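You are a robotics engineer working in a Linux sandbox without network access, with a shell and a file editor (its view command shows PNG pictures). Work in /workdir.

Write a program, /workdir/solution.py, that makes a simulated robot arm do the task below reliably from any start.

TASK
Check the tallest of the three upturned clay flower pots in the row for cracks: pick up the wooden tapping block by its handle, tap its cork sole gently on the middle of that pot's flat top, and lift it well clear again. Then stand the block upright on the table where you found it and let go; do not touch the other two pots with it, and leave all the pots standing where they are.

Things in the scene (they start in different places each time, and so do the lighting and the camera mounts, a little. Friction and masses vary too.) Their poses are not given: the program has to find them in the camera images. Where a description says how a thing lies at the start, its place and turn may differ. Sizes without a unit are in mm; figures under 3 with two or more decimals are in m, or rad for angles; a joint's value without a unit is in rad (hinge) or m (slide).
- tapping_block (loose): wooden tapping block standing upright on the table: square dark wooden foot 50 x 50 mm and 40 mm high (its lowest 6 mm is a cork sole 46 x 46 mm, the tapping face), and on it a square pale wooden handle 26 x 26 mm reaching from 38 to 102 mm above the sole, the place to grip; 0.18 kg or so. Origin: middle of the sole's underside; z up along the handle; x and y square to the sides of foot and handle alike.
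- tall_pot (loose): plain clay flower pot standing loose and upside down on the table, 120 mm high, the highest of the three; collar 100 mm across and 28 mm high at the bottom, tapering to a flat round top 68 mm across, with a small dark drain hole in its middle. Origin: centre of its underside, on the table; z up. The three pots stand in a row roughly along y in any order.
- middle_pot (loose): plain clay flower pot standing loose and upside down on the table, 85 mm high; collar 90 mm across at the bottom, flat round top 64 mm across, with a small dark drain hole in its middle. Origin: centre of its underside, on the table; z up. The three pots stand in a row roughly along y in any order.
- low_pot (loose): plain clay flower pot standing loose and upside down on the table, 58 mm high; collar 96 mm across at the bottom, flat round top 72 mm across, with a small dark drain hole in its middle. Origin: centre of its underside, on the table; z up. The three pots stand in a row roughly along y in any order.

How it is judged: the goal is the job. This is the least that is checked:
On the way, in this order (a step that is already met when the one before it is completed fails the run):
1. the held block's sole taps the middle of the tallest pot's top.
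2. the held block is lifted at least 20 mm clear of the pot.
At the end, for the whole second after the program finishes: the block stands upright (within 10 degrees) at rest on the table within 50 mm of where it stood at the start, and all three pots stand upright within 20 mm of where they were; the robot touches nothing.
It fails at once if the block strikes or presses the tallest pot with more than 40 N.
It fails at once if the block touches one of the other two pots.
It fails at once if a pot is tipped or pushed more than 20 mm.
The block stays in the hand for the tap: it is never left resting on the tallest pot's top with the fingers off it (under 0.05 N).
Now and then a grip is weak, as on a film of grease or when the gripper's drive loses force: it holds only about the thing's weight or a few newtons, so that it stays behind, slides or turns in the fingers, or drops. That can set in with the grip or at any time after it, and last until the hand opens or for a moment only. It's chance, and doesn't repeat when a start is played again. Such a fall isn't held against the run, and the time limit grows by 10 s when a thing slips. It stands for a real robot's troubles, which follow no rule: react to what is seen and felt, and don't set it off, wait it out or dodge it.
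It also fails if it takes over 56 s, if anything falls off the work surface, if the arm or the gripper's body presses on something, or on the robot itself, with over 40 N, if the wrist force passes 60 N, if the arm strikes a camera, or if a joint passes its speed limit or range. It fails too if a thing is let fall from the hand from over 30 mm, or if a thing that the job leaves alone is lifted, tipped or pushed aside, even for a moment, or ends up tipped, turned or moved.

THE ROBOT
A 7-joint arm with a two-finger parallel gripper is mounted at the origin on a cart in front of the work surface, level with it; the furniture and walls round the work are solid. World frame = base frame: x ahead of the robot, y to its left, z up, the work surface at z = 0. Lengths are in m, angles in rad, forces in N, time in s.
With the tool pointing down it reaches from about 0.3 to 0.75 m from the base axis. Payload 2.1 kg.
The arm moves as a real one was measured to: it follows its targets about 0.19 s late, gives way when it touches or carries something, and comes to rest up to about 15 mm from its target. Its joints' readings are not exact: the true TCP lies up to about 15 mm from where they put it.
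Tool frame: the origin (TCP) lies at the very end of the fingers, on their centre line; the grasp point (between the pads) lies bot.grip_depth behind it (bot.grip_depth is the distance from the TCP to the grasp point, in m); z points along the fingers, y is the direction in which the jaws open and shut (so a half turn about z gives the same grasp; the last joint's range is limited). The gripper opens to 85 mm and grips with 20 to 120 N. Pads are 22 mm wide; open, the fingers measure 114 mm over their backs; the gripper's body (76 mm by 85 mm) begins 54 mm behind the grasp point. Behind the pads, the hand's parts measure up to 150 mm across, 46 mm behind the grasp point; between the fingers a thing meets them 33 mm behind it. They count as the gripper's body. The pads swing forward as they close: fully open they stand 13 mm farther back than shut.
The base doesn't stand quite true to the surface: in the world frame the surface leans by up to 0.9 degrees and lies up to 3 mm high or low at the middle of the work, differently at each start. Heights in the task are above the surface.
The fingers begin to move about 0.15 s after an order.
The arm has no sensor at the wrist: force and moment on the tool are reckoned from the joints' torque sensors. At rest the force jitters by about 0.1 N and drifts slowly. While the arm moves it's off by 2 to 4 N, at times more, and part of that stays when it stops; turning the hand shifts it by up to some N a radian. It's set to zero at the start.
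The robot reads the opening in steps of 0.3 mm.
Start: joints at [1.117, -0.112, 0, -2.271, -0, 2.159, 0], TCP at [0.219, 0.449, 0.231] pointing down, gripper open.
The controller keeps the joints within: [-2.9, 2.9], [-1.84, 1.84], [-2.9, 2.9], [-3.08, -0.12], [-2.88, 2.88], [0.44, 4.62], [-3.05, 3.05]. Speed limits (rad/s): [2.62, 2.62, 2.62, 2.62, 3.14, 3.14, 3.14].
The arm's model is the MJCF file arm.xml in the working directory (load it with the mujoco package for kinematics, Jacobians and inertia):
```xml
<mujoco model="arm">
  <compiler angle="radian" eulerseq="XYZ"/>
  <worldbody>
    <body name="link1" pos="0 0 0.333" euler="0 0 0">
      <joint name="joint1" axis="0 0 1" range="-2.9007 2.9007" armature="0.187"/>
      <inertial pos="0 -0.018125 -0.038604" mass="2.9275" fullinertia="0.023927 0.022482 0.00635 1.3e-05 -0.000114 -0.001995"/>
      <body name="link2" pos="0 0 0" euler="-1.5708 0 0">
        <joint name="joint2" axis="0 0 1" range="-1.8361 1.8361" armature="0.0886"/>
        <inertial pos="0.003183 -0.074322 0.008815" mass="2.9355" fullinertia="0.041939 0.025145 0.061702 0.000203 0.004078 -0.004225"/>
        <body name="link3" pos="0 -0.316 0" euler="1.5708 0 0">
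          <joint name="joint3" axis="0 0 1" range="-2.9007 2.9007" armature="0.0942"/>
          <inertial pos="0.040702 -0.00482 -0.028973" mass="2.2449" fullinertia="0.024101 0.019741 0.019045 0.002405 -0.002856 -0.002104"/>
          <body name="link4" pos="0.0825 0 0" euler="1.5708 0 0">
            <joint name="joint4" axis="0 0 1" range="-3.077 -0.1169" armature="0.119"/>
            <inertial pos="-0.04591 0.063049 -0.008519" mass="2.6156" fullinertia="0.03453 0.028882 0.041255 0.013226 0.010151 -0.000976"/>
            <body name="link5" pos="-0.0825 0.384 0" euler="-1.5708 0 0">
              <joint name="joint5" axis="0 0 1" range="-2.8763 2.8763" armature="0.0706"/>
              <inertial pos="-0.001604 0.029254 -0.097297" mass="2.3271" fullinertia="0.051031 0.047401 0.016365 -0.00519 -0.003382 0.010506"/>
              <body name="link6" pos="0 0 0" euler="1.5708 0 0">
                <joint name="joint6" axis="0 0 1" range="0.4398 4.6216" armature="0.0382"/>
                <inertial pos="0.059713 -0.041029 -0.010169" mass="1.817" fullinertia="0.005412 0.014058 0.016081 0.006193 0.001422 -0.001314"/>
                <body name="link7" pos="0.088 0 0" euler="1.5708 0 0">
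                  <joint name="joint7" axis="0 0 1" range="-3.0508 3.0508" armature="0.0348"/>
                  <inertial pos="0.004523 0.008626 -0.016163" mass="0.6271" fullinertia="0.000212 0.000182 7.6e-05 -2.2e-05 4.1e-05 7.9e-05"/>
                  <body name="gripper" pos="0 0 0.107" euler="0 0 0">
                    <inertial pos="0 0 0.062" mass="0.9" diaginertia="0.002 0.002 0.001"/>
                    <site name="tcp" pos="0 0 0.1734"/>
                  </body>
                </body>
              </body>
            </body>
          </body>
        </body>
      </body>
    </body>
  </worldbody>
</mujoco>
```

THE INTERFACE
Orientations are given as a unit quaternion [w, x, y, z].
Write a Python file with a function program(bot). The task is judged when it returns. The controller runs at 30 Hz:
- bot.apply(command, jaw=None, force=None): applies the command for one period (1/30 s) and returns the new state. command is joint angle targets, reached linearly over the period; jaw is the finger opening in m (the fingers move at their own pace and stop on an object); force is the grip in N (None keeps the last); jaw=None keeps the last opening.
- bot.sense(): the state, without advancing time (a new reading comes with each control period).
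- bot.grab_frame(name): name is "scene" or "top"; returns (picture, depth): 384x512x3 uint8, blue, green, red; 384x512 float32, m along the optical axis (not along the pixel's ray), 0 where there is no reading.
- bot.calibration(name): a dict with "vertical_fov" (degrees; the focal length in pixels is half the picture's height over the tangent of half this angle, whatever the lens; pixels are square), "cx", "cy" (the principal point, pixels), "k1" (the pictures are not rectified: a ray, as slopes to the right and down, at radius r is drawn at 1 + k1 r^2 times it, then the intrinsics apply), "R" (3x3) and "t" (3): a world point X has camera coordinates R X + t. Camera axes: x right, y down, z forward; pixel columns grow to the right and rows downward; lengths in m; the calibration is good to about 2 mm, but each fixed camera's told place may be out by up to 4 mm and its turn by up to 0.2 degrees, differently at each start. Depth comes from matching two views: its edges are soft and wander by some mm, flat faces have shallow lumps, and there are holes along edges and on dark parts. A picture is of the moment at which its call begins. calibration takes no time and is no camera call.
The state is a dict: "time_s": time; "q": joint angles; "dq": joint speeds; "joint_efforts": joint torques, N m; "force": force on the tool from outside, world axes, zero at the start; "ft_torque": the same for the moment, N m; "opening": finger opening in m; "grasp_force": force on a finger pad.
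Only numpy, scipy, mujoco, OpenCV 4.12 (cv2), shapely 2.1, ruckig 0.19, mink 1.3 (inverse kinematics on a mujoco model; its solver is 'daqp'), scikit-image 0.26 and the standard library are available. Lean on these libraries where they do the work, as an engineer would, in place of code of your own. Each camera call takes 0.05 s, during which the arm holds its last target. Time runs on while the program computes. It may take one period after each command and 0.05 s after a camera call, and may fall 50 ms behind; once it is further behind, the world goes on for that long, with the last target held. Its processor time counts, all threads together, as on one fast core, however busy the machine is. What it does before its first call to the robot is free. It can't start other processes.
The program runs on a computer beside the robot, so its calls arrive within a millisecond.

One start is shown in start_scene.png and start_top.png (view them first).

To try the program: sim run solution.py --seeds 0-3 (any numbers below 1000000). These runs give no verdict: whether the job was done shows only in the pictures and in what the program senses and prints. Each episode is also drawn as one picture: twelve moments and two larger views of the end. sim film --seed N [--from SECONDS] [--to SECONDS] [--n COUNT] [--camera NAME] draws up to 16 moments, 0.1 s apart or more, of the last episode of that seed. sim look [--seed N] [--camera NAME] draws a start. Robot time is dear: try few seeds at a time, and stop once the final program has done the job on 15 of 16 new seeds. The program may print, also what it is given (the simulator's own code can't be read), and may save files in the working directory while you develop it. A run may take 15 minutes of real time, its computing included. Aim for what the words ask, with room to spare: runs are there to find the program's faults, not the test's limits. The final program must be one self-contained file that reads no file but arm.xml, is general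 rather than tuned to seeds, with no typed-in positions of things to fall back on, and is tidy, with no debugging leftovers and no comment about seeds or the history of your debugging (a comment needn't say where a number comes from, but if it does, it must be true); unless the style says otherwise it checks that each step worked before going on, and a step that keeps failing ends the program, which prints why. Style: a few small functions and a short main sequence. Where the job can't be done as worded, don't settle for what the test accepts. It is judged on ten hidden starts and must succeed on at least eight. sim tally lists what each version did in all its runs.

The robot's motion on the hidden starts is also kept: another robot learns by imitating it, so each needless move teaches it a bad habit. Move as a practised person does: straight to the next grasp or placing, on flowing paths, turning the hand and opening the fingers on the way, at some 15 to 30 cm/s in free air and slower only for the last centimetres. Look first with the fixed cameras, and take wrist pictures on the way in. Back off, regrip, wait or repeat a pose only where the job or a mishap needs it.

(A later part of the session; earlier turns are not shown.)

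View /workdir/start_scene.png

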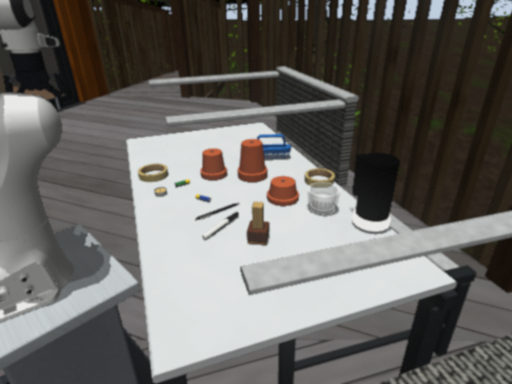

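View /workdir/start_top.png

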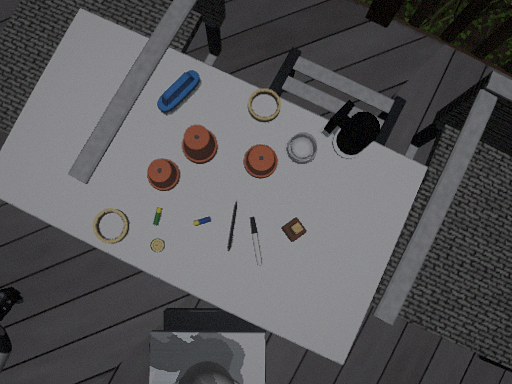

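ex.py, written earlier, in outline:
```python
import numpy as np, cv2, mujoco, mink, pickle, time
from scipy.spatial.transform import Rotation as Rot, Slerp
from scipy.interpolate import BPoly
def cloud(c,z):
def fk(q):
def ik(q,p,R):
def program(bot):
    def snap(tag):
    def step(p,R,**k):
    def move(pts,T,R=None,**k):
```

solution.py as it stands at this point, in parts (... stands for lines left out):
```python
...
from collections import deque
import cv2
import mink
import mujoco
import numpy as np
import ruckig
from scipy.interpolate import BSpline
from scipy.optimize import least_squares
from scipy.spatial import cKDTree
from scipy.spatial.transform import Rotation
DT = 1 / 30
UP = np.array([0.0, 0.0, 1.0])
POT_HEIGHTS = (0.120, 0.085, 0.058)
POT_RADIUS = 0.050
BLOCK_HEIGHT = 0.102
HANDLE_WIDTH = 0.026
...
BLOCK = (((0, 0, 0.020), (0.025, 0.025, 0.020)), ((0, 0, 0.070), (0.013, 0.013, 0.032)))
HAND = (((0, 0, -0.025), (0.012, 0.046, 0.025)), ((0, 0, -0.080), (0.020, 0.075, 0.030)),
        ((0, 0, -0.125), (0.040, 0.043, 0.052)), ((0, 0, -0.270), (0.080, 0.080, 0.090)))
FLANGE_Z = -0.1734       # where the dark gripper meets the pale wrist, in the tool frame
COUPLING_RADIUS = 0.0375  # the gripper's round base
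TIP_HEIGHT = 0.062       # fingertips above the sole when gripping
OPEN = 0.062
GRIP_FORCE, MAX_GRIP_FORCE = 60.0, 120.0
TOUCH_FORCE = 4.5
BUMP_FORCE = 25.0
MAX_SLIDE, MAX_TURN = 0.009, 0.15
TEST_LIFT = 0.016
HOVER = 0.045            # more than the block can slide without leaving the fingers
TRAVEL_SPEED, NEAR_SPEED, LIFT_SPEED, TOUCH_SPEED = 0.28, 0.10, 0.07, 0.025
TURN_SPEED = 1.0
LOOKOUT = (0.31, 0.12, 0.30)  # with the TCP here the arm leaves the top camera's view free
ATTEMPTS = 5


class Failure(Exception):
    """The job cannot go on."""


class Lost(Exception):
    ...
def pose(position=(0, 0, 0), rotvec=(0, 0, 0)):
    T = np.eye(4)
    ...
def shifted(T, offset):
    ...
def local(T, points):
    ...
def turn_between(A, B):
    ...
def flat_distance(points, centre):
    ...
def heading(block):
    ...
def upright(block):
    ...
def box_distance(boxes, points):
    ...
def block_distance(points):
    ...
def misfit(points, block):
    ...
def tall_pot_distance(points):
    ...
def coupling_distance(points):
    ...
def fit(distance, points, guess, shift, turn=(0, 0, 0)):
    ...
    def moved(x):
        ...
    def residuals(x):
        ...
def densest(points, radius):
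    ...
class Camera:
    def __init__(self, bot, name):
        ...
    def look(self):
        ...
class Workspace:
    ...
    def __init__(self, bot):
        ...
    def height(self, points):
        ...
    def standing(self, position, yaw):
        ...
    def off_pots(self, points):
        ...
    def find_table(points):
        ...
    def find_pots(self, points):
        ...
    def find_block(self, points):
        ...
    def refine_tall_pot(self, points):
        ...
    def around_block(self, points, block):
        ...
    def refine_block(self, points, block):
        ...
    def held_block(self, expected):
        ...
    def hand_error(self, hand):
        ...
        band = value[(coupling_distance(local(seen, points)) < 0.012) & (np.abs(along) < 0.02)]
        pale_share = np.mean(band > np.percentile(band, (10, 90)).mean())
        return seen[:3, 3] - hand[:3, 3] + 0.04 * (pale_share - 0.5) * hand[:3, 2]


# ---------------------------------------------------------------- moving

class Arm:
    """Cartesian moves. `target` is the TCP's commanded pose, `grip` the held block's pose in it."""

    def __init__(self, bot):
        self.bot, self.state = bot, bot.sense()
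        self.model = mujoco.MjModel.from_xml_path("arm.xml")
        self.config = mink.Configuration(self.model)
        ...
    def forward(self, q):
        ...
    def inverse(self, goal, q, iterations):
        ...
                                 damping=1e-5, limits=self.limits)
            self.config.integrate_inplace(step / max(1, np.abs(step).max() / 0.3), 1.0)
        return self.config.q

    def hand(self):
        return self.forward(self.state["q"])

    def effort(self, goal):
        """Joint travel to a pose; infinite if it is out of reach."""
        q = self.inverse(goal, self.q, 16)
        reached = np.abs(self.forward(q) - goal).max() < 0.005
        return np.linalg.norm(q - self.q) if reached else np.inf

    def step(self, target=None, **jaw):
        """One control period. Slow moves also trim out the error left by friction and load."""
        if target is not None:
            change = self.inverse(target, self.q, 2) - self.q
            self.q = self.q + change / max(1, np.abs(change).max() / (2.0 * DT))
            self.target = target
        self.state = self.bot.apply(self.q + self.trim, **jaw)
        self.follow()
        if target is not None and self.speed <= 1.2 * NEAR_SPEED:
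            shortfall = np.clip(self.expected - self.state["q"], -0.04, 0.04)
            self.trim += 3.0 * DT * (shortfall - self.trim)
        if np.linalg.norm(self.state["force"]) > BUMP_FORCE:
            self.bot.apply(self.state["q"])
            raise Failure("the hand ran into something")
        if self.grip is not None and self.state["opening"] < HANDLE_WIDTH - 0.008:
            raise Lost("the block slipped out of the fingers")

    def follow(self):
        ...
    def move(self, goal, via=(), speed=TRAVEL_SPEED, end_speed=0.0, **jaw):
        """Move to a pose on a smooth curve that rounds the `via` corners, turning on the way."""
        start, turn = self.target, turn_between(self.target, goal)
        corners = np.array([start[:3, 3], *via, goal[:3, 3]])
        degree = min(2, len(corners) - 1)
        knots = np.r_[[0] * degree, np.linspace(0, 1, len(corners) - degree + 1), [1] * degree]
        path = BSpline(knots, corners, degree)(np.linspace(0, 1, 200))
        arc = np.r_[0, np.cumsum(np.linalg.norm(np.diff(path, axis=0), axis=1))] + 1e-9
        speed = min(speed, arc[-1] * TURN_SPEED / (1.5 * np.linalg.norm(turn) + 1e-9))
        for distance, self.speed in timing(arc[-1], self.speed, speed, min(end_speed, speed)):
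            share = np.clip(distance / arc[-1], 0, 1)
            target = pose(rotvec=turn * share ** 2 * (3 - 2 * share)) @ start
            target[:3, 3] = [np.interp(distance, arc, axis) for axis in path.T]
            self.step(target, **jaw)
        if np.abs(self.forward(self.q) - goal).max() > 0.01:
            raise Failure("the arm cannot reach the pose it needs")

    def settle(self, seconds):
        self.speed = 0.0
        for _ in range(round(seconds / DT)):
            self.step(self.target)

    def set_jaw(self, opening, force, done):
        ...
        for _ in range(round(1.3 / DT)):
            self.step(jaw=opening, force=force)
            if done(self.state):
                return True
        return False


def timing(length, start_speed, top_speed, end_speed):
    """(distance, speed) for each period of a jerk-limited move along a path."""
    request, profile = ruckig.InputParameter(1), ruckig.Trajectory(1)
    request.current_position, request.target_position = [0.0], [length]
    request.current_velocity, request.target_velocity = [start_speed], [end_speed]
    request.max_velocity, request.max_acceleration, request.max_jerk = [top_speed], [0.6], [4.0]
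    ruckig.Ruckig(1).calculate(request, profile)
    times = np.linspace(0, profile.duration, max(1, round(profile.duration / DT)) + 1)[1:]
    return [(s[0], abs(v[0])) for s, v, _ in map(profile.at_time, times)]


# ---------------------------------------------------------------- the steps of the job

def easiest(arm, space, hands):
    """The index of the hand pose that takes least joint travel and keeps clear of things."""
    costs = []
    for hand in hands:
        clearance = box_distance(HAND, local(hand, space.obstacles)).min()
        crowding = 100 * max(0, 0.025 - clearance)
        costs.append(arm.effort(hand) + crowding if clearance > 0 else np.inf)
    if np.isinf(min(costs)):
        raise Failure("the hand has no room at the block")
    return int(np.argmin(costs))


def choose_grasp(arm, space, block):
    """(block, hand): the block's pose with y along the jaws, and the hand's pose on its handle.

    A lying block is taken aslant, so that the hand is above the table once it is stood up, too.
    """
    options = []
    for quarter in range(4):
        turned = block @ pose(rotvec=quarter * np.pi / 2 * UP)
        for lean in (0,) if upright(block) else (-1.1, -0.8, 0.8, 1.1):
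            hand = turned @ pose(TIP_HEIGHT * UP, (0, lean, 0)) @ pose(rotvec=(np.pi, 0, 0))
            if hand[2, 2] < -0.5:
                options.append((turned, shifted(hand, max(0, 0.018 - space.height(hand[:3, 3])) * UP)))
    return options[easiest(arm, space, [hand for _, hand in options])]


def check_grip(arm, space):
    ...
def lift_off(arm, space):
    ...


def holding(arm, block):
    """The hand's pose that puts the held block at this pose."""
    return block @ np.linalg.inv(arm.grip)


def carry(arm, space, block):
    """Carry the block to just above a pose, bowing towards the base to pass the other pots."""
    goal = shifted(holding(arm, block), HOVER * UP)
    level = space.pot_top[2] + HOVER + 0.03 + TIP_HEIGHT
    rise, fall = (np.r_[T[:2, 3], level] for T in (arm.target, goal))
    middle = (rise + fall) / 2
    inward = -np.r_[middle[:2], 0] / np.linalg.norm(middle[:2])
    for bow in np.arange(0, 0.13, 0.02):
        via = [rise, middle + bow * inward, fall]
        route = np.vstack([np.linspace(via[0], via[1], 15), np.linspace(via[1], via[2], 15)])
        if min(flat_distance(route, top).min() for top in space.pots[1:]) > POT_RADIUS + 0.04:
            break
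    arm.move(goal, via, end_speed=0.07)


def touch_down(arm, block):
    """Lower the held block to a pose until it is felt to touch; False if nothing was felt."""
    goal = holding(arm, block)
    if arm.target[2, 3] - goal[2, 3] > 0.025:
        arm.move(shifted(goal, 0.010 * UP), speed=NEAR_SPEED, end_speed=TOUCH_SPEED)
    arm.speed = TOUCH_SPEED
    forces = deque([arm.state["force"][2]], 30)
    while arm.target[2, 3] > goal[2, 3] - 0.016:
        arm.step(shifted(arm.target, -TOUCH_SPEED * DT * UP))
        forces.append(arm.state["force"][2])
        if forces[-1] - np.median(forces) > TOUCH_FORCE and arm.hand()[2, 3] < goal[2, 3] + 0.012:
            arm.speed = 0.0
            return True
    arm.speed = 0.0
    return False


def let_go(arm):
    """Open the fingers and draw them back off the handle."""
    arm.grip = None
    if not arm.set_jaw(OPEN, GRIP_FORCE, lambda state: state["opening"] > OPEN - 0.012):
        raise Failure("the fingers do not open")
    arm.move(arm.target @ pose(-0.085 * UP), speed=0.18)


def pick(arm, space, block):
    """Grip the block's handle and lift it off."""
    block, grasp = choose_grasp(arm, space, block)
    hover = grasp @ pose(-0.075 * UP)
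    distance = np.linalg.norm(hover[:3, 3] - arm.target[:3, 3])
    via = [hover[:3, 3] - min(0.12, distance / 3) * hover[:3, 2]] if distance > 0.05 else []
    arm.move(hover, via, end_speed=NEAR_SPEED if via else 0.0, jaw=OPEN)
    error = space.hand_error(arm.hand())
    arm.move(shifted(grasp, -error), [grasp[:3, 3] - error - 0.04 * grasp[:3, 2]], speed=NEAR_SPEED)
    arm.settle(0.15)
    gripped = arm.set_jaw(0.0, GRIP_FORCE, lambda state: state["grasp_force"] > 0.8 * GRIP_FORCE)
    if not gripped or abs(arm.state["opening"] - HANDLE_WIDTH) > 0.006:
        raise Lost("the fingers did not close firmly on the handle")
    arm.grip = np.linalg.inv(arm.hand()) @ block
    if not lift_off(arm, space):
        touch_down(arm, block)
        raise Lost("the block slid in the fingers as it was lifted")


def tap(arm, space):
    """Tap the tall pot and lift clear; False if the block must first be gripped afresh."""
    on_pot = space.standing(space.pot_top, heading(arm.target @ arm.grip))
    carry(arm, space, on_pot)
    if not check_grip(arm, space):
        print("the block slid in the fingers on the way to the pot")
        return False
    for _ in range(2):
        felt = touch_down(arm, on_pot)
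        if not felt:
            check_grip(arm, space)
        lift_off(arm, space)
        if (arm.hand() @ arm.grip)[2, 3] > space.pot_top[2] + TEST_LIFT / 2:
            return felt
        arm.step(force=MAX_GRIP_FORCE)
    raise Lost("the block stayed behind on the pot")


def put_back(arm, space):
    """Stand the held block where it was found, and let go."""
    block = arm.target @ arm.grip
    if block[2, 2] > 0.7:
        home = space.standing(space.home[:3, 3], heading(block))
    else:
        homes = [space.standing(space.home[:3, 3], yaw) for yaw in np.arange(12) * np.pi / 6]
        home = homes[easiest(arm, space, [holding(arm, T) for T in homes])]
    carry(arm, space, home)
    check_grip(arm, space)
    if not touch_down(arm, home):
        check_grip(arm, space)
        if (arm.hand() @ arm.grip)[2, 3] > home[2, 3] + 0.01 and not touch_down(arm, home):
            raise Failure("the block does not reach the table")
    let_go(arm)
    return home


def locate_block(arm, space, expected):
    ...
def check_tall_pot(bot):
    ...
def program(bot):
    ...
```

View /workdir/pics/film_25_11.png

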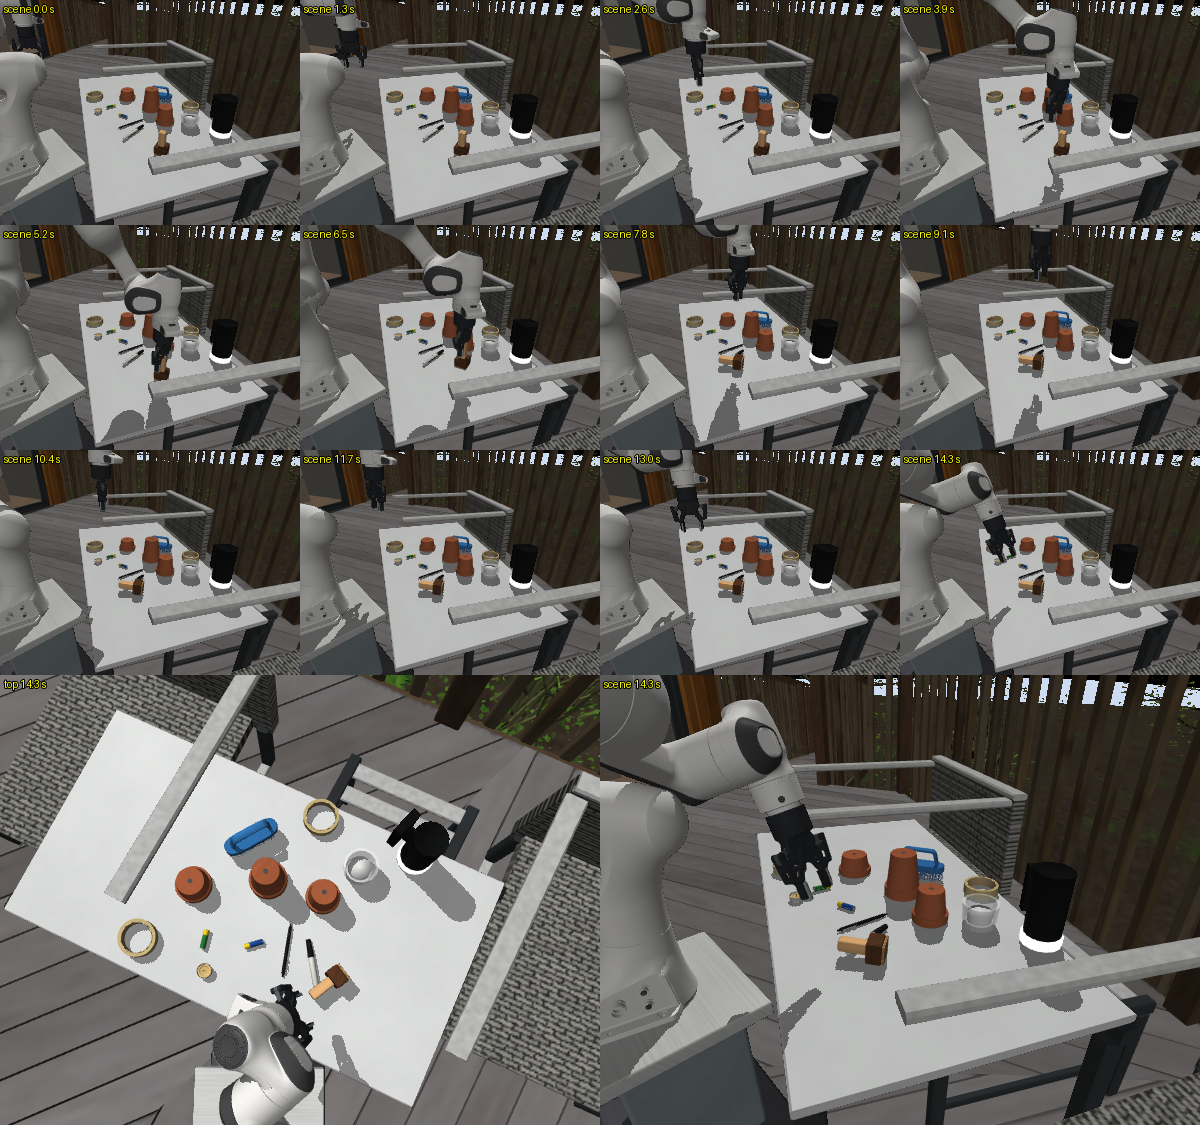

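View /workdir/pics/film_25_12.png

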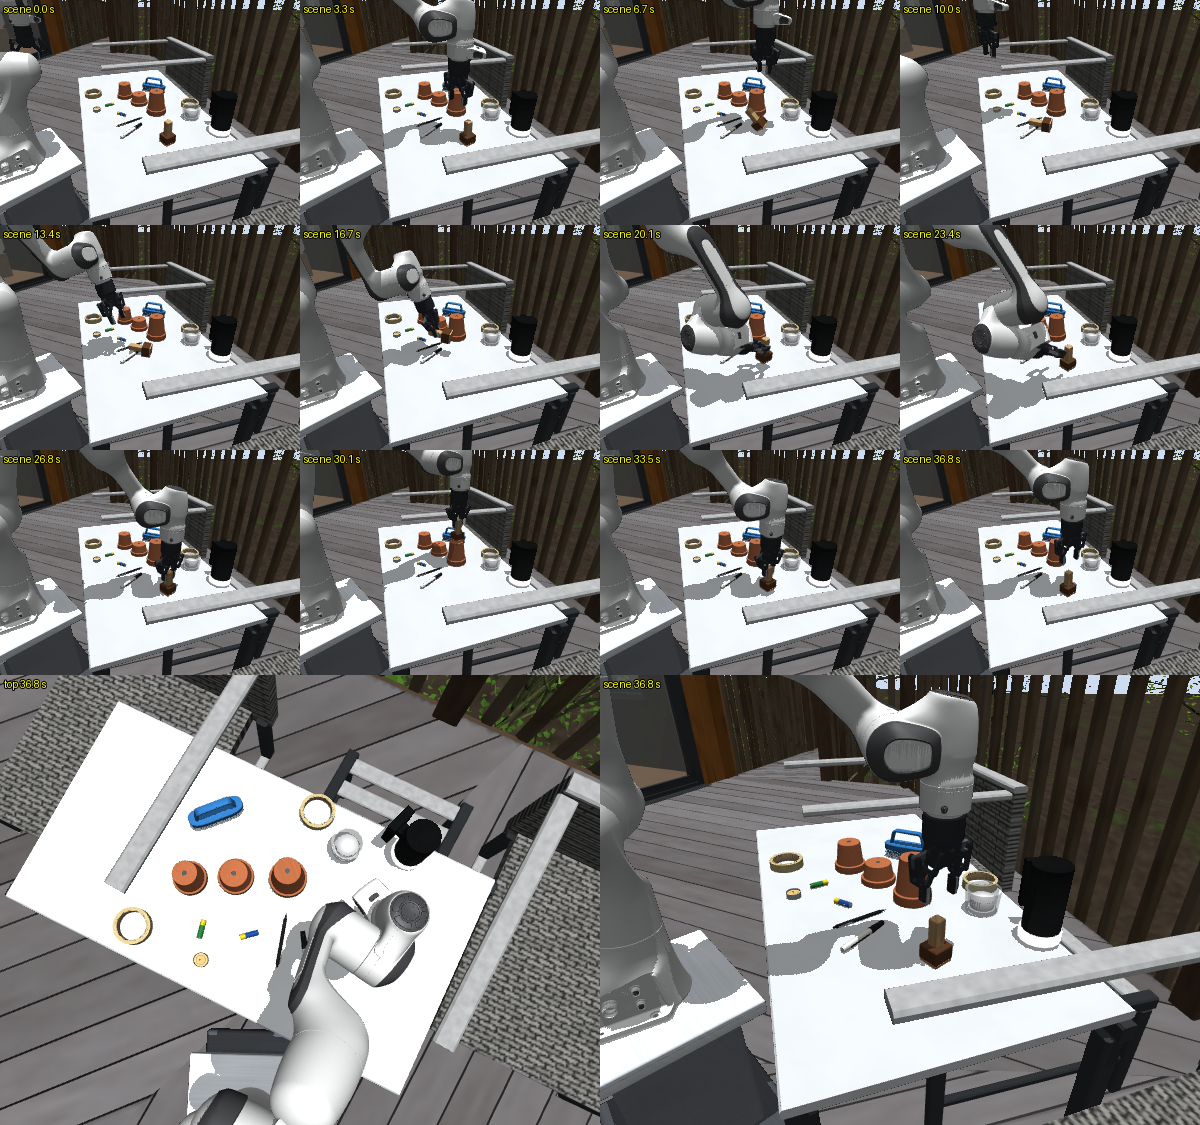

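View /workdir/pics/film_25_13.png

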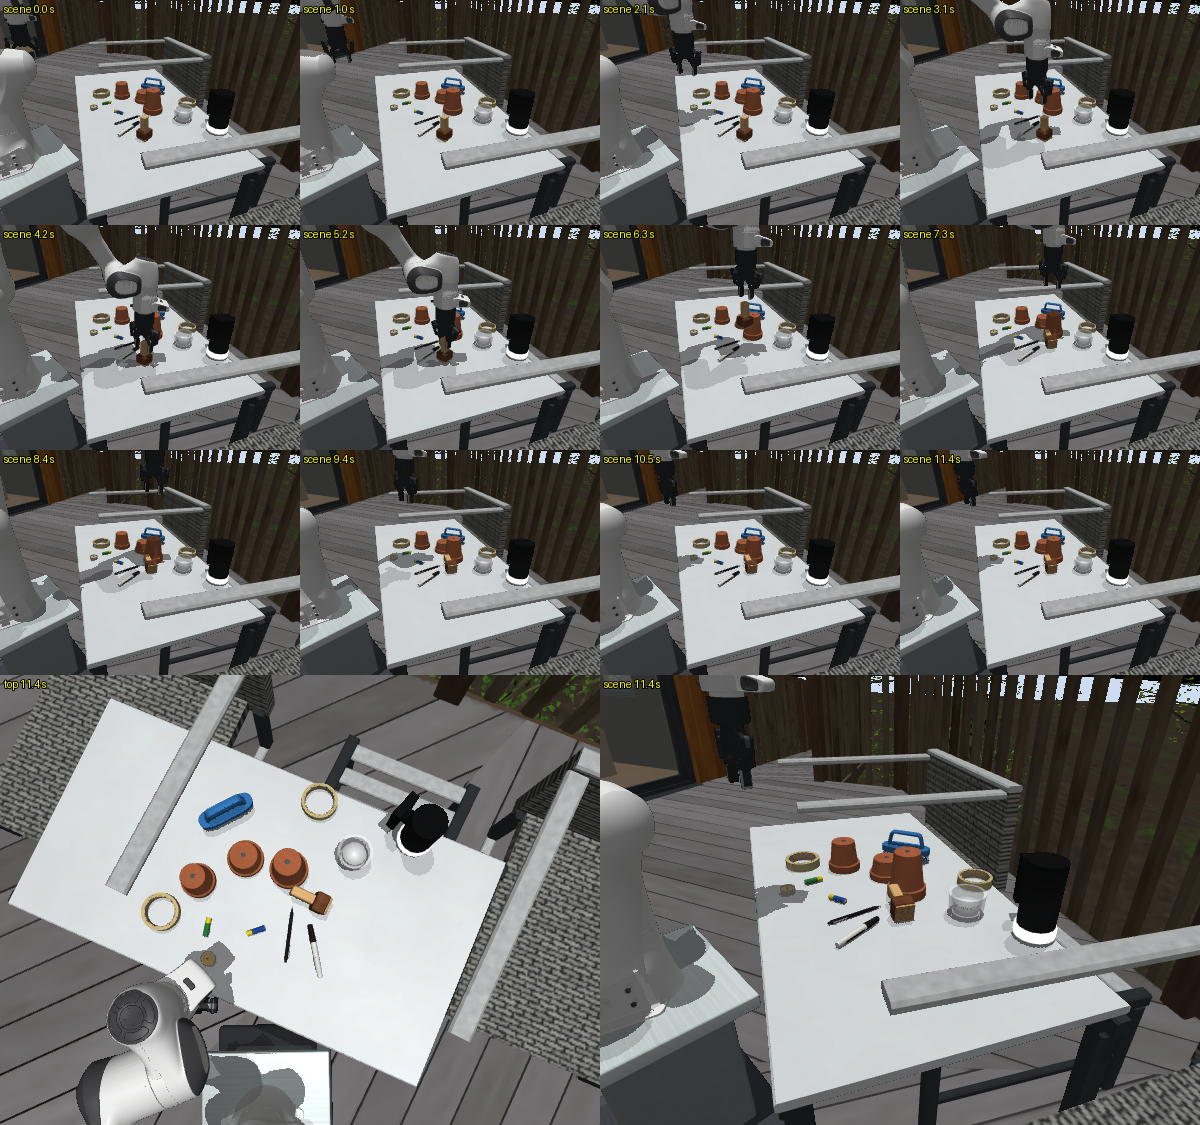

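```bash
cd /workdir; python3 - <<'E'
import pickle,glob,numpy as np
from ex import fk
np.set_printoptions(precision=2,suppress=True,linewidth=200)
for f in sorted(glob.glob('logs/r*'))[-10:]:
    L=pickle.load(open(f,'rb'));q=np.array([s['q'] for s,_ in L['s']]);print(len(q),q.min(0),q.max(0),q[-1],fk(q[-1])[0])
s=open('solution.py').read()
def R(a,b):
    global s
    assert s.count(a)==1,a
    s=s.replace(a,b)
R('''        reached = np.abs(self.forward(q) - goal).max() < 0.005
''','''        reached = np.abs(self.forward(q) - goal).max() < 0.005 and q[3] > TIGHTEST_ELBOW
''')
R('''"""Joint travel to a pose; infinite if it is out of reach."""''','''"""Joint travel to a pose; infinite if it is out of reach or folds the arm onto itself."""''')
R("ATTEMPTS = 5","TIGHTEST_ELBOW = -2.88\nATTEMPTS = 5")
R("LOOKOUT = (0.31, 0.12, 0.30)","LOOKOUT = (0.36, 0.20, 0.32)")
R("arm.effort(hand) + crowding","arm.effort(hand @ BACK_OFF) + crowding")
R('''    hover = grasp @ pose(-0.075 * UP)
''','''    hover = grasp @ BACK_OFF
''')
R("via = [hover[:3, 3] - min(0.12, distance / 3) * hover[:3, 2]]","via = [hover[:3, 3] + min(0.12, distance / 3) * UP]")
R("arm.target @ pose(-0.085 * UP)","arm.target @ BACK_OFF")
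R('''def easiest(''','''BACK_OFF = pose(-0.075 * UP)  # along the fingers, from the grasp to well clear of the handle


def easiest(''')
R('''        touch_down(arm, block)
        raise''','''        if (arm.hand() @ arm.grip)[2, 3] > block[2, 3] + 0.005:
            touch_down(arm, block)
        raise''')
open('solution.py','w').write(s)
E
cat > t5.py <<'E'
from solution import *
import solution as S,pickle,glob
np.set_printoptions(precision=2,suppress=True,linewidth=200)
d=pickle.load(open(sorted(glob.glob('data/*'))[0],'rb'))
class B:
    def __init__(s):s.st=dict(d['s']);s.Q=[]
    def calibration(s,n):return d[n+'_cal']
    def grab_frame(s,n):return d[n][0]
    def sense(s):return s.st
    def apply(s,q,jaw=None,force=None):
        s.st=dict(s.st,q=q.copy(),time_s=s.st['time_s']+DT,opening=.026 if jaw==0 else jaw or s.st['opening'],grasp_force=60);s.Q.append(q.copy());return s.st
W=Workspace(B());W.hand_error=lambda h:np.zeros(3);W.held_block=lambda e:e
Arm.follow=lambda s:setattr(s,'expected',s.state['q'])
S.touch_down=lambda arm,b:(arm.move(holding(arm,b)),True)[1]
for xy in((.38,-.25),(.46,-.2),(.48,0),(.5,-.33)):
  for a in np.arange(8)*np.pi/4:
    b=B();A=Arm(b);A.move(pose(LOOKOUT,(np.pi,0,0)));b.Q=[];msg='ok'
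    blk=pose((*xy,.025),a*UP)@pose(rotvec=(0,np.pi/2,0))
    try:
        pick(A,W,blk);h=put_back(A,W);pick(A,W,h)
    except Failure as e:msg=str(e)
    Q=np.array(b.Q or [A.q]);cl=[];wr=[];low=[]
    for q in Q[::4]:
        T=A.forward(q);cl.append(box_distance(HAND,local(T,W.obstacles)).min());X=A.config.data.xpos;low.append(X[4:8,2].min())
        wr.append(min(np.hypot(*p[:2]) if p[2]<.42 else 1 for p in X[6:9]))
    print(xy,int(np.degrees(a)),msg,'t %.1f q4 %.2f dq %.1f clear %.3f wrist r %.2f low %.2f'%(len(Q)/30,Q[:,3].min(),abs(np.diff(Q,axis=0)).max(initial=0)*30,min(cl),min(wr),min(low)))
E
OMP_NUM_THREADS=1 python3 t5.py
```

```text
368 [-0.53 -0.56 -0.03 -2.7  -0.    2.07 -0.11] [ 1.12  0.29  0.02 -2.03  0.02  2.56  0.15] [-0.53  0.14 -0.   -2.26  0.02  2.42 -0.1 ] [ 0.47 -0.27  0.13]
420 [-0.51 -0.49 -0.03 -2.63 -0.01  1.99 -0.15] [ 1.12  0.42  0.03 -1.64  0.    2.46  0.47] [-0.51  0.27  0.   -2.04 -0.01  2.33 -0.09] [ 0.52 -0.29  0.14]
408 [-0.72 -0.66 -0.02 -2.77 -0.    1.97 -0.17] [ 1.12  0.48  0.02 -1.55  0.03  2.51  0.36] [-0.72  0.25 -0.   -2.1   0.02  2.38 -0.13] [ 0.44 -0.38  0.13]
628 [-0.43 -0.45 -0.02 -2.6  -0.07  1.93 -0.08] [ 1.12  0.37  0.02 -1.76  0.03  2.7   0.57] [-0.41  0.22 -0.   -2.14 -0.    2.37  0.29] [ 0.52 -0.23  0.13]
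391 [-0.52 -0.58 -0.03 -2.71 -0.    2.06 -0.19] [ 1.12  0.23  0.03 -1.99  0.    2.59  0.29] [-0.52  0.08  0.   -2.34 -0.    2.43 -0.19] [ 0.45 -0.26  0.13]
384 [-0.52 -0.45 -0.02 -2.6  -0.01  1.99 -0.67] [ 1.12  0.54  0.02 -1.75  0.    2.37  0.  ] [-0.52  0.42  0.   -1.81 -0.01  2.25 -0.67] [ 0.57 -0.32  0.14]
546 [-0.56 -0.55 -0.01 -2.68 -0.    2.02 -0.07] [ 1.12  0.35  0.01 -1.88  0.01  2.52  0.63] [-0.56  0.21 -0.   -2.16  0.01  2.38  0.33] [ 0.48 -0.3   0.13]
294 [-0.49 -0.68 -0.01 -2.73 -0.    1.82 -0.64] [ 1.12  0.14  0.02 -1.72  0.    2.61  0.35] [ 0.35 -0.68  0.01 -2.59 -0.    1.9   0.35] [0.32 0.12 0.3 ]
417 [-0.66 -1.05 -0.93 -3.   -1.3   1.9  -1.32] [ 1.12  0.23  0.03 -2.15  0.    2.62  0.93] [ 0.68 -1.05 -0.93 -3.   -1.3   1.92 -1.27] [ 0.31 -0.11  0.15]
1038 [-0.98 -0.72 -0.01 -2.83 -1.47  1.85 -2.9 ] [ 1.12  0.36  0.02 -1.74  2.21  2.92  0.36] [-0.56  0.17 -0.   -2.2   0.    2.4  -2.09] [ 0.47 -0.3   0.14]
(0.38, -0.25) 0 ok t 12.7 q4 -2.49 dq 1.9 clear 0.044 wrist r 0.38 low 0.18
(0.38, -0.25) 45 ok t 13.2 q4 -2.59 dq 1.6 clear 0.032 wrist r 0.36 low 0.18
(0.38, -0.25) 90 ok t 13.0 q4 -2.75 dq 2.0 clear 0.026 wrist r 0.30 low 0.23
(0.38, -0.25) 135 the hand has no room at the block t 0.0 q4 -2.37 dq 0.0 clear 0.245 wrist r 1.00 low 0.60
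(0.38, -0.25) 180 the hand has no room at the block t 0.0 q4 -2.37 dq 0.0 clear 0.245 wrist r 1.00 low 0.60
(0.38, -0.25) 225 ok t 13.7 q4 -2.66 dq 1.4 clear 0.006 wrist r 0.35 low 0.18
(0.38, -0.25) 270 ok t 12.5 q4 -2.52 dq 1.7 clear 0.001 wrist r 0.39 low 0.18
(0.38, -0.25) 315 ok t 12.4 q4 -2.47 dq 2.0 clear 0.044 wrist r 0.38 low 0.18
(0.46, -0.2) 0 ok t 12.0 q4 -2.79 dq 2.0 clear 0.000 wrist r 0.29 low 0.18
(0.46, -0.2) 45 ok t 13.1 q4 -2.52 dq 1.5 clear 0.004 wrist r 0.37 low 0.18
(0.46, -0.2) 90 ok t 13.0 q4 -2.79 dq 1.8 clear 0.007 wrist r 0.29 low 0.18
(0.46, -0.2) 135 ok t 14.9 q4 -2.96 dq 2.0 clear 0.006 wrist r 0.23 low 0.18
(0.46, -0.2) 180 the arm cannot reach the pose it needs t 5.8 q4 -3.00 dq 2.0 clear 0.023 wrist r 0.21 low 0.24
(0.46, -0.2) 225 ok t 13.6 q4 -2.59 dq 1.4 clear 0.044 wrist r 0.37 low 0.18
(0.46, -0.2) 270 ok t 12.5 q4 -2.78 dq 2.0 clear 0.044 wrist r 0.29 low 0.18
(0.46, -0.2) 315 ok t 12.3 q4 -2.46 dq 1.8 clear 0.022 wrist r 0.39 low 0.18
(0.48, 0) 0 the hand has no room at the block t 0.0 q4 -2.37 dq 0.0 clear 0.245 wrist r 1.00 low 0.60
(0.48, 0) 45 the hand has no room at the block t 0.0 q4 -2.37 dq 0.0 clear 0.245 wrist r 1.00 low 0.60
(0.48, 0) 90 ok t 14.0 q4 -2.78 dq 1.6 clear 0.019 wrist r 0.29 low 0.18
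(0.48, 0) 135 ok t 14.7 q4 -2.89 dq 1.6 clear 0.014 wrist r 0.28 low 0.23
(0.48, 0) 180 the arm cannot reach the pose it needs t 4.8 q4 -3.00 dq 2.0 clear 0.096 wrist r 0.21 low 0.35
(0.48, 0) 225 ok t 13.9 q4 -2.79 dq 1.8 clear 0.013 wrist r 0.28 low 0.18
(0.48, 0) 270 ok t 12.4 q4 -2.44 dq 1.3 clear 0.005 wrist r 0.39 low 0.18
(0.48, 0) 315 the hand has no room at the block t 0.0 q4 -2.37 dq 0.0 clear 0.245 wrist r 1.00 low 0.60
(0.5, -0.33) 0 the hand has no room at the block t 0.0 q4 -2.37 dq 0.0 clear 0.245 wrist r 1.00 low 0.60
(0.5, -0.33) 45 the hand has no room at the block t 0.0 q4 -2.37 dq 0.0 clear 0.245 wrist r 1.00 low 0.60
(0.5, -0.33) 90 ok t 14.6 q4 -2.54 dq 1.0 clear 0.027 wrist r 0.41 low 0.18
(0.5, -0.33) 135 ok t 15.3 q4 -2.80 dq 2.0 clear 0.024 wrist r 0.29 low 0.18
(0.5, -0.33) 180 the arm cannot reach the pose it needs t 4.9 q4 -2.91 dq 2.0 clear 0.072 wrist r 0.25 low 0.32
(0.5, -0.33) 225 the hand has no room at the block t 0.0 q4 -2.37 dq 0.0 clear 0.245 wrist r 1.00 low 0.60
(0.5, -0.33) 270 the hand has no room at the block t 0.0 q4 -2.37 dq 0.0 clear 0.245 wrist r 1.00 low 0.60
(0.5, -0.33) 315 the hand has no room at the block t 0.0 q4 -2.37 dq 0.0 clear 0.245 wrist r 1.00 low 0.60
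```

```bash
cd /workdir; python3 - <<'E'
s=open('solution.py').read()
def R(a,b):
    global s
    assert s.count(a)==1,a
    s=s.replace(a,b)
def between(a,b,new):
    global s
    i=s.index(a);j=s.index(b,i);s=s[:i]+new+s[j:]
between("    def effort(","    def step(",'''    def can_hold(self, q, target):
        """Whether these joint angles reach the pose without folding the arm onto itself."""
        return np.abs(self.forward(q) - target).max() < 0.02 and q[3] > TIGHTEST_ELBOW

    def effort(self, poses):
        """Joint travel through a row of poses; infinite if the arm cannot follow them."""
        q = self.q
        for target in poses:
            q = self.inverse(target, q, 3)
            if not self.can_hold(q, target):
                return np.inf
        return np.linalg.norm(q - self.q)

''')
between("        start, turn = self.target","    def settle(",'''        path = Path(self.target, goal, via)
        speed = min(speed, path.length * TURN_SPEED / (1.5 * np.linalg.norm(path.turn) + 1e-9))
        for distance, self.speed in timing(path.length, self.speed, speed, min(end_speed, speed)):
            self.step(path.at(distance / path.length), **jaw)

''')
R('''            self.target = target
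''','''            self.target = target
            if not self.can_hold(self.q, target):
                raise Failure("the arm cannot follow its path")
''')
R('''            change = self.inverse(target, self.q, 2) - self.q
''','''            change = self.inverse(target, self.q, 2) - self.q
''')
between("def timing(","# ---------------------------------------------------------------- the steps","")
R('''class Arm:''','''class Path:
    """A smooth curve between two poses that rounds the `via` corners and turns on the way."""

    def __init__(self, start, goal, via=()):
        corners = np.array([start[:3, 3], *via, goal[:3, 3]])
        degree = min(2, len(corners) - 1)
        knots = np.r_[[0] * degree, np.linspace(0, 1, len(corners) - degree + 1), [1] * degree]
        self.points = BSpline(knots, corners, degree)(np.linspace(0, 1, 200))
        self.arc = np.r_[0, np.cumsum(np.linalg.norm(np.diff(self.points, axis=0), axis=1))]
        self.length = max(self.arc[-1], 1e-6)
        self.start, self.turn = start, turn_between(start, goal)

    def at(self, share):
        share = np.clip(share, 0, 1)
        T = pose(rotvec=self.turn * share ** 2 * (3 - 2 * share)) @ self.start
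        T[:3, 3] = [np.interp(share * self.length, self.arc, axis) for axis in self.points.T]
        return T


def timing(length, start_speed, top_speed, end_speed):
    """(distance, speed) for each period of a jerk-limited move along a path."""
    request, profile = ruckig.InputParameter(1), ruckig.Trajectory(1)
    request.current_position, request.target_position = [0.0], [length]
    request.current_velocity, request.target_velocity = [start_speed], [end_speed]
    request.max_velocity, request.max_acceleration, request.max_jerk = [top_speed], [0.6], [4.0]
    ruckig.Ruckig(1).calculate(request, profile)
    times = np.linspace(0, profile.duration, max(1, round(profile.duration / DT)) + 1)[1:]
    return [(s[0], abs(v[0])) for s, v, _ in map(profile.at_time, times)]


class Arm:''')
R('''"""Move to a pose on a smooth curve that rounds the `via` corners, turning on the way."""''','"""Move to a pose; with an `end_speed` the next move takes over without a stop."""')
between("def easiest(","def choose_grasp",'''def approach(arm, grasp):
    """(goal, via) of the curve that swings down to just behind a grasp."""
    hover = grasp @ BACK_OFF
    distance = np.linalg.norm(hover[:3, 3] - arm.target[:3, 3])
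    return hover, [hover[:3, 3] + min(0.12, distance / 2) * UP]


def overpass(arm, space, hand):
    """(goal, via) of the arch to just above a pose, bowed towards the base to pass the other pots."""
    level = space.pot_top[2] + HOVER + 0.03 + TIP_HEIGHT
    rise, fall = (np.r_[T[:2, 3], level] for T in (arm.target, hand))
    inward = -np.r_[(rise + fall)[:2], 0] / np.linalg.norm((rise + fall)[:2])
    for bow in np.arange(0, 0.13, 0.02):
        middle = (rise + fall) / 2 + bow * inward
        route = np.vstack([np.linspace(rise, middle, 15), np.linspace(middle, fall, 15)])
        if min(flat_distance(route, top).min() for top in space.pots[1:]) > POT_RADIUS + 0.04:
            break
    return shifted(hand, HOVER * UP), [rise, middle, fall]


def easiest(arm, space, hands, routes):
    """The index of the hand pose whose route takes least joint travel and keeps clear of things."""
    costs = []
    for hand, route in zip(hands, routes):
        path = Path(arm.target, *route)
        poses = [path.at(share) for share in np.linspace(0.1, 1, 10)] + [hand]
        clearance = min(box_distance(HAND, local(T, space.obstacles)).min() for T in poses[5:])
        crowding = 100 * max(0, 0.025 - clearance)
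        costs.append(arm.effort(poses) + crowding if clearance > 0 else np.inf)
    if np.isinf(min(costs)):
        raise Failure("there is no way to get the hand to the block, or the block to its place")
    return int(np.argmin(costs))


''')
R('''    return options[easiest(arm, space, [hand for _, hand in options])]
''','''    hands = [hand for _, hand in options]
    return options[easiest(arm, space, hands, [approach(arm, hand) for hand in hands])]
''')
between("def carry(","def touch_down",'''def carry(arm, space, block):
    """Carry the block to just above a pose; True if it is still firmly in the hand there."""
    arm.move(*overpass(arm, space, holding(arm, block)), end_speed=0.07)
    return check_grip(arm, space)


''')
between("    hover = grasp @ BACK_OFF\n    distance = np.linalg.norm(hover[:3, 3] - arm.target[:3, 3])\n    via","    error = space.hand_error",'''    arm.move(*approach(arm, grasp), end_speed=NEAR_SPEED if far else 0.0, jaw=OPEN)
''')
R('''    block, grasp = choose_grasp(arm, space, block)
''','''    block, grasp = choose_grasp(arm, space, block)
    far = np.linalg.norm((grasp @ BACK_OFF - arm.target)[:3, 3]) > 0.05
''')
R('''    carry(arm, space, on_pot)
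    if not check_grip(arm, space):''','''    if not carry(arm, space, on_pot):''')
R('''    carry(arm, space, home)
    check_grip(arm, space)
''','''    carry(arm, space, home)
''')
R('''        home = homes[easiest(arm, space, [holding(arm, T) for T in homes])]
''','''        hands = [holding(arm, T) for T in homes]
        home = homes[easiest(arm, space, hands, [overpass(arm, space, hand) for hand in hands])]
''')
R("TIGHTEST_ELBOW = -2.88","TIGHTEST_ELBOW = -2.92")
R("TURN_SPEED = 1.0","TURN_SPEED = 0.9")
open('solution.py','w').write(s)
E
OMP_NUM_THREADS=1 python3 t5.py;OMP_NUM_THREADS=1 python3 t2.py | head -8
```

```text
(0.38, -0.25) 0 ok t 13.3 q4 -2.49 dq 1.7 clear 0.044 wrist r 0.38 low 0.18
(0.38, -0.25) 45 ok t 13.9 q4 -2.59 dq 1.4 clear 0.032 wrist r 0.37 low 0.18
(0.38, -0.25) 90 the arm cannot follow its path t 7.5 q4 -2.81 dq 2.0 clear 0.026 wrist r 0.28 low 0.23
(0.38, -0.25) 135 there is no way to get the hand to the block, or the block to its place t 0.0 q4 -2.37 dq 0.0 clear 0.245 wrist r 1.00 low 0.60
(0.38, -0.25) 180 there is no way to get the hand to the block, or the block to its place t 0.0 q4 -2.37 dq 0.0 clear 0.245 wrist r 1.00 low 0.60
(0.38, -0.25) 225 ok t 14.6 q4 -2.66 dq 1.3 clear 0.006 wrist r 0.35 low 0.18
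(0.38, -0.25) 270 ok t 13.2 q4 -2.52 dq 1.5 clear 0.001 wrist r 0.39 low 0.18
(0.38, -0.25) 315 ok t 12.9 q4 -2.47 dq 1.8 clear 0.044 wrist r 0.39 low 0.18
(0.46, -0.2) 0 ok t 13.3 q4 -2.48 dq 1.5 clear 0.000 wrist r 0.38 low 0.18
(0.46, -0.2) 45 ok t 13.9 q4 -2.52 dq 1.3 clear 0.004 wrist r 0.37 low 0.18
(0.46, -0.2) 90 ok t 13.9 q4 -2.79 dq 1.6 clear 0.007 wrist r 0.29 low 0.18
(0.46, -0.2) 135 the arm cannot follow its path t 3.4 q4 -2.92 dq 0.8 clear 0.144 wrist r 0.24 low 0.41
(0.46, -0.2) 180 there is no way to get the hand to the block, or the block to its place t 0.0 q4 -2.37 dq 0.0 clear 0.245 wrist r 1.00 low 0.60
(0.46, -0.2) 225 ok t 14.5 q4 -2.59 dq 1.3 clear 0.044 wrist r 0.37 low 0.18
(0.46, -0.2) 270 ok t 13.2 q4 -2.46 dq 1.4 clear 0.044 wrist r 0.39 low 0.18
(0.46, -0.2) 315 ok t 12.9 q4 -2.46 dq 1.6 clear 0.022 wrist r 0.39 low 0.18
(0.48, 0) 0 there is no way to get the hand to the block, or the block to its place t 0.0 q4 -2.37 dq 0.0 clear 0.245 wrist r 1.00 low 0.60
(0.48, 0) 45 there is no way to get the hand to the block, or the block to its place t 0.0 q4 -2.37 dq 0.0 clear 0.245 wrist r 1.00 low 0.60
(0.48, 0) 90 ok t 13.9 q4 -2.81 dq 2.0 clear 0.019 wrist r 0.29 low 0.18
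(0.48, 0) 135 ok t 12.9 q4 -2.77 dq 1.7 clear 0.014 wrist r 0.29 low 0.23
(0.48, 0) 180 there is no way to get the hand to the block, or the block to its place t 0.0 q4 -2.37 dq 0.0 clear 0.245 wrist r 1.00 low 0.60
(0.48, 0) 225 ok t 14.6 q4 -2.79 dq 1.7 clear 0.013 wrist r 0.28 low 0.18
(0.48, 0) 270 ok t 13.1 q4 -2.44 dq 1.1 clear 0.005 wrist r 0.39 low 0.18
(0.48, 0) 315 there is no way to get the hand to the block, or the block to its place t 0.0 q4 -2.37 dq 0.0 clear 0.245 wrist r 1.00 low 0.60
(0.5, -0.33) 0 there is no way to get the hand to the block, or the block to its place t 0.0 q4 -2.37 dq 0.0 clear 0.245 wrist r 1.00 low 0.60
(0.5, -0.33) 45 there is no way to get the hand to the block, or the block to its place t 0.0 q4 -2.37 dq 0.0 clear 0.245 wrist r 1.00 low 0.60
(0.5, -0.33) 90 ok t 11.5 q4 -2.40 dq 1.5 clear 0.024 wrist r 0.43 low 0.23
(0.5, -0.33) 135 ok t 14.7 q4 -2.80 dq 2.0 clear 0.053 wrist r 0.29 low 0.18
(0.5, -0.33) 180 ok t 13.5 q4 -2.80 dq 1.6 clear 0.044 wrist r 0.31 low 0.18
(0.5, -0.33) 225 there is no way to get the hand to the block, or the block to its place t 0.0 q4 -2.37 dq 0.0 clear 0.245 wrist r 1.00 low 0.60
(0.5, -0.33) 270 there is no way to get the hand to the block, or the block to its place t 0.0 q4 -2.37 dq 0.0 clear 0.245 wrist r 1.00 low 0.60
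(0.5, -0.33) 315 there is no way to get the hand to the block, or the block to its place t 0.0 q4 -2.37 dq 0.0 clear 0.245 wrist r 1.00 low 0.60
pot [616.  110.3 119.4] [ 2.7  9.3 -3.9] blk [ 457.  -253.6   -1.8] [-1.   2.2 -3.2] yaw -26.1 -23.6 clear 0.091 4382 t 0.11 0.07 [-0.5  0.2 -0.  -2.3  0.   2.6 -0.1]
pot [607.5  56.6 123.9] [ 0.8  6.8 -2.9] blk [ 479.2 -316.9   -4.1] [-4.9  4.8 -1.8] yaw -27.7 -22.3 clear 0.109 4331 t 0.12 0.07 [-0.6  0.4 -0.  -2.2  0.   2.5 -0.1]
pot [598.6 202.2 124.5] [ 9.6  1.9 -5.3] blk [ 498.5 -336.6    3.3] [ 5.6 -2.1 -3.7] yaw -56.3 32.4 clear 0.060 4510 t 0.11 0.08 [-0.6  0.4 -0.  -2.   0.   2.4  0.4]
pot [ 638.3 -104.5  125.9] [-0.7 -2.9  0.6] blk [ 423.5 -238.3    6.2] [-4.3  0.2  0.1] yaw -24.2 -26.7 clear 0.076 4416 t 0.09 0.08 [-0.5  0.1 -0.  -2.5  0.   2.6 -0.1]
pot [649.1  40.1 118.3] [2.5 4.5 0.5] blk [ 504.8 -277.8    1.9] [ 2.6 -1.4  1.6] yaw -18.6 -17.5 clear 0.090 4444 t 0.09 0.07 [-0.5  0.4 -0.  -2.1  0.   2.5 -0.2]
pot [ 538.9 -147.1  119.3] [ 6.3  0.3 -2.2] blk [ 456.9 -261.7   -2.5] [ 2.5  1.6 -2.1] yaw -18.4 -18.7 clear 0.028 4114 t 0.09 0.07 [-0.5  0.3 -0.  -2.3  0.   2.6 -0.2]
pot [612.2 -77.3 125.5] [ 9.2  3.7 -3. ] blk [ 510.3 -221.8    8.2] [ 1.6  5.4 -4.7] yaw -37.9 -40.8 clear 0.066 4290 t 0.08 0.06 [-0.4  0.3 -0.  -2.2  0.   2.5  0.3]
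pot [ 657.3 -150.6  123.6] [ 6.2 -0.3 -3.8] blk [ 439.  -364.9    0.5] [-5.1 -2.5 -5.3] yaw -34.7 -33.5 clear 0.055 4504 t 0.08 0.06 [-0.7  0.4 -0.  -2.2  0.   2.5 -0.1]
```

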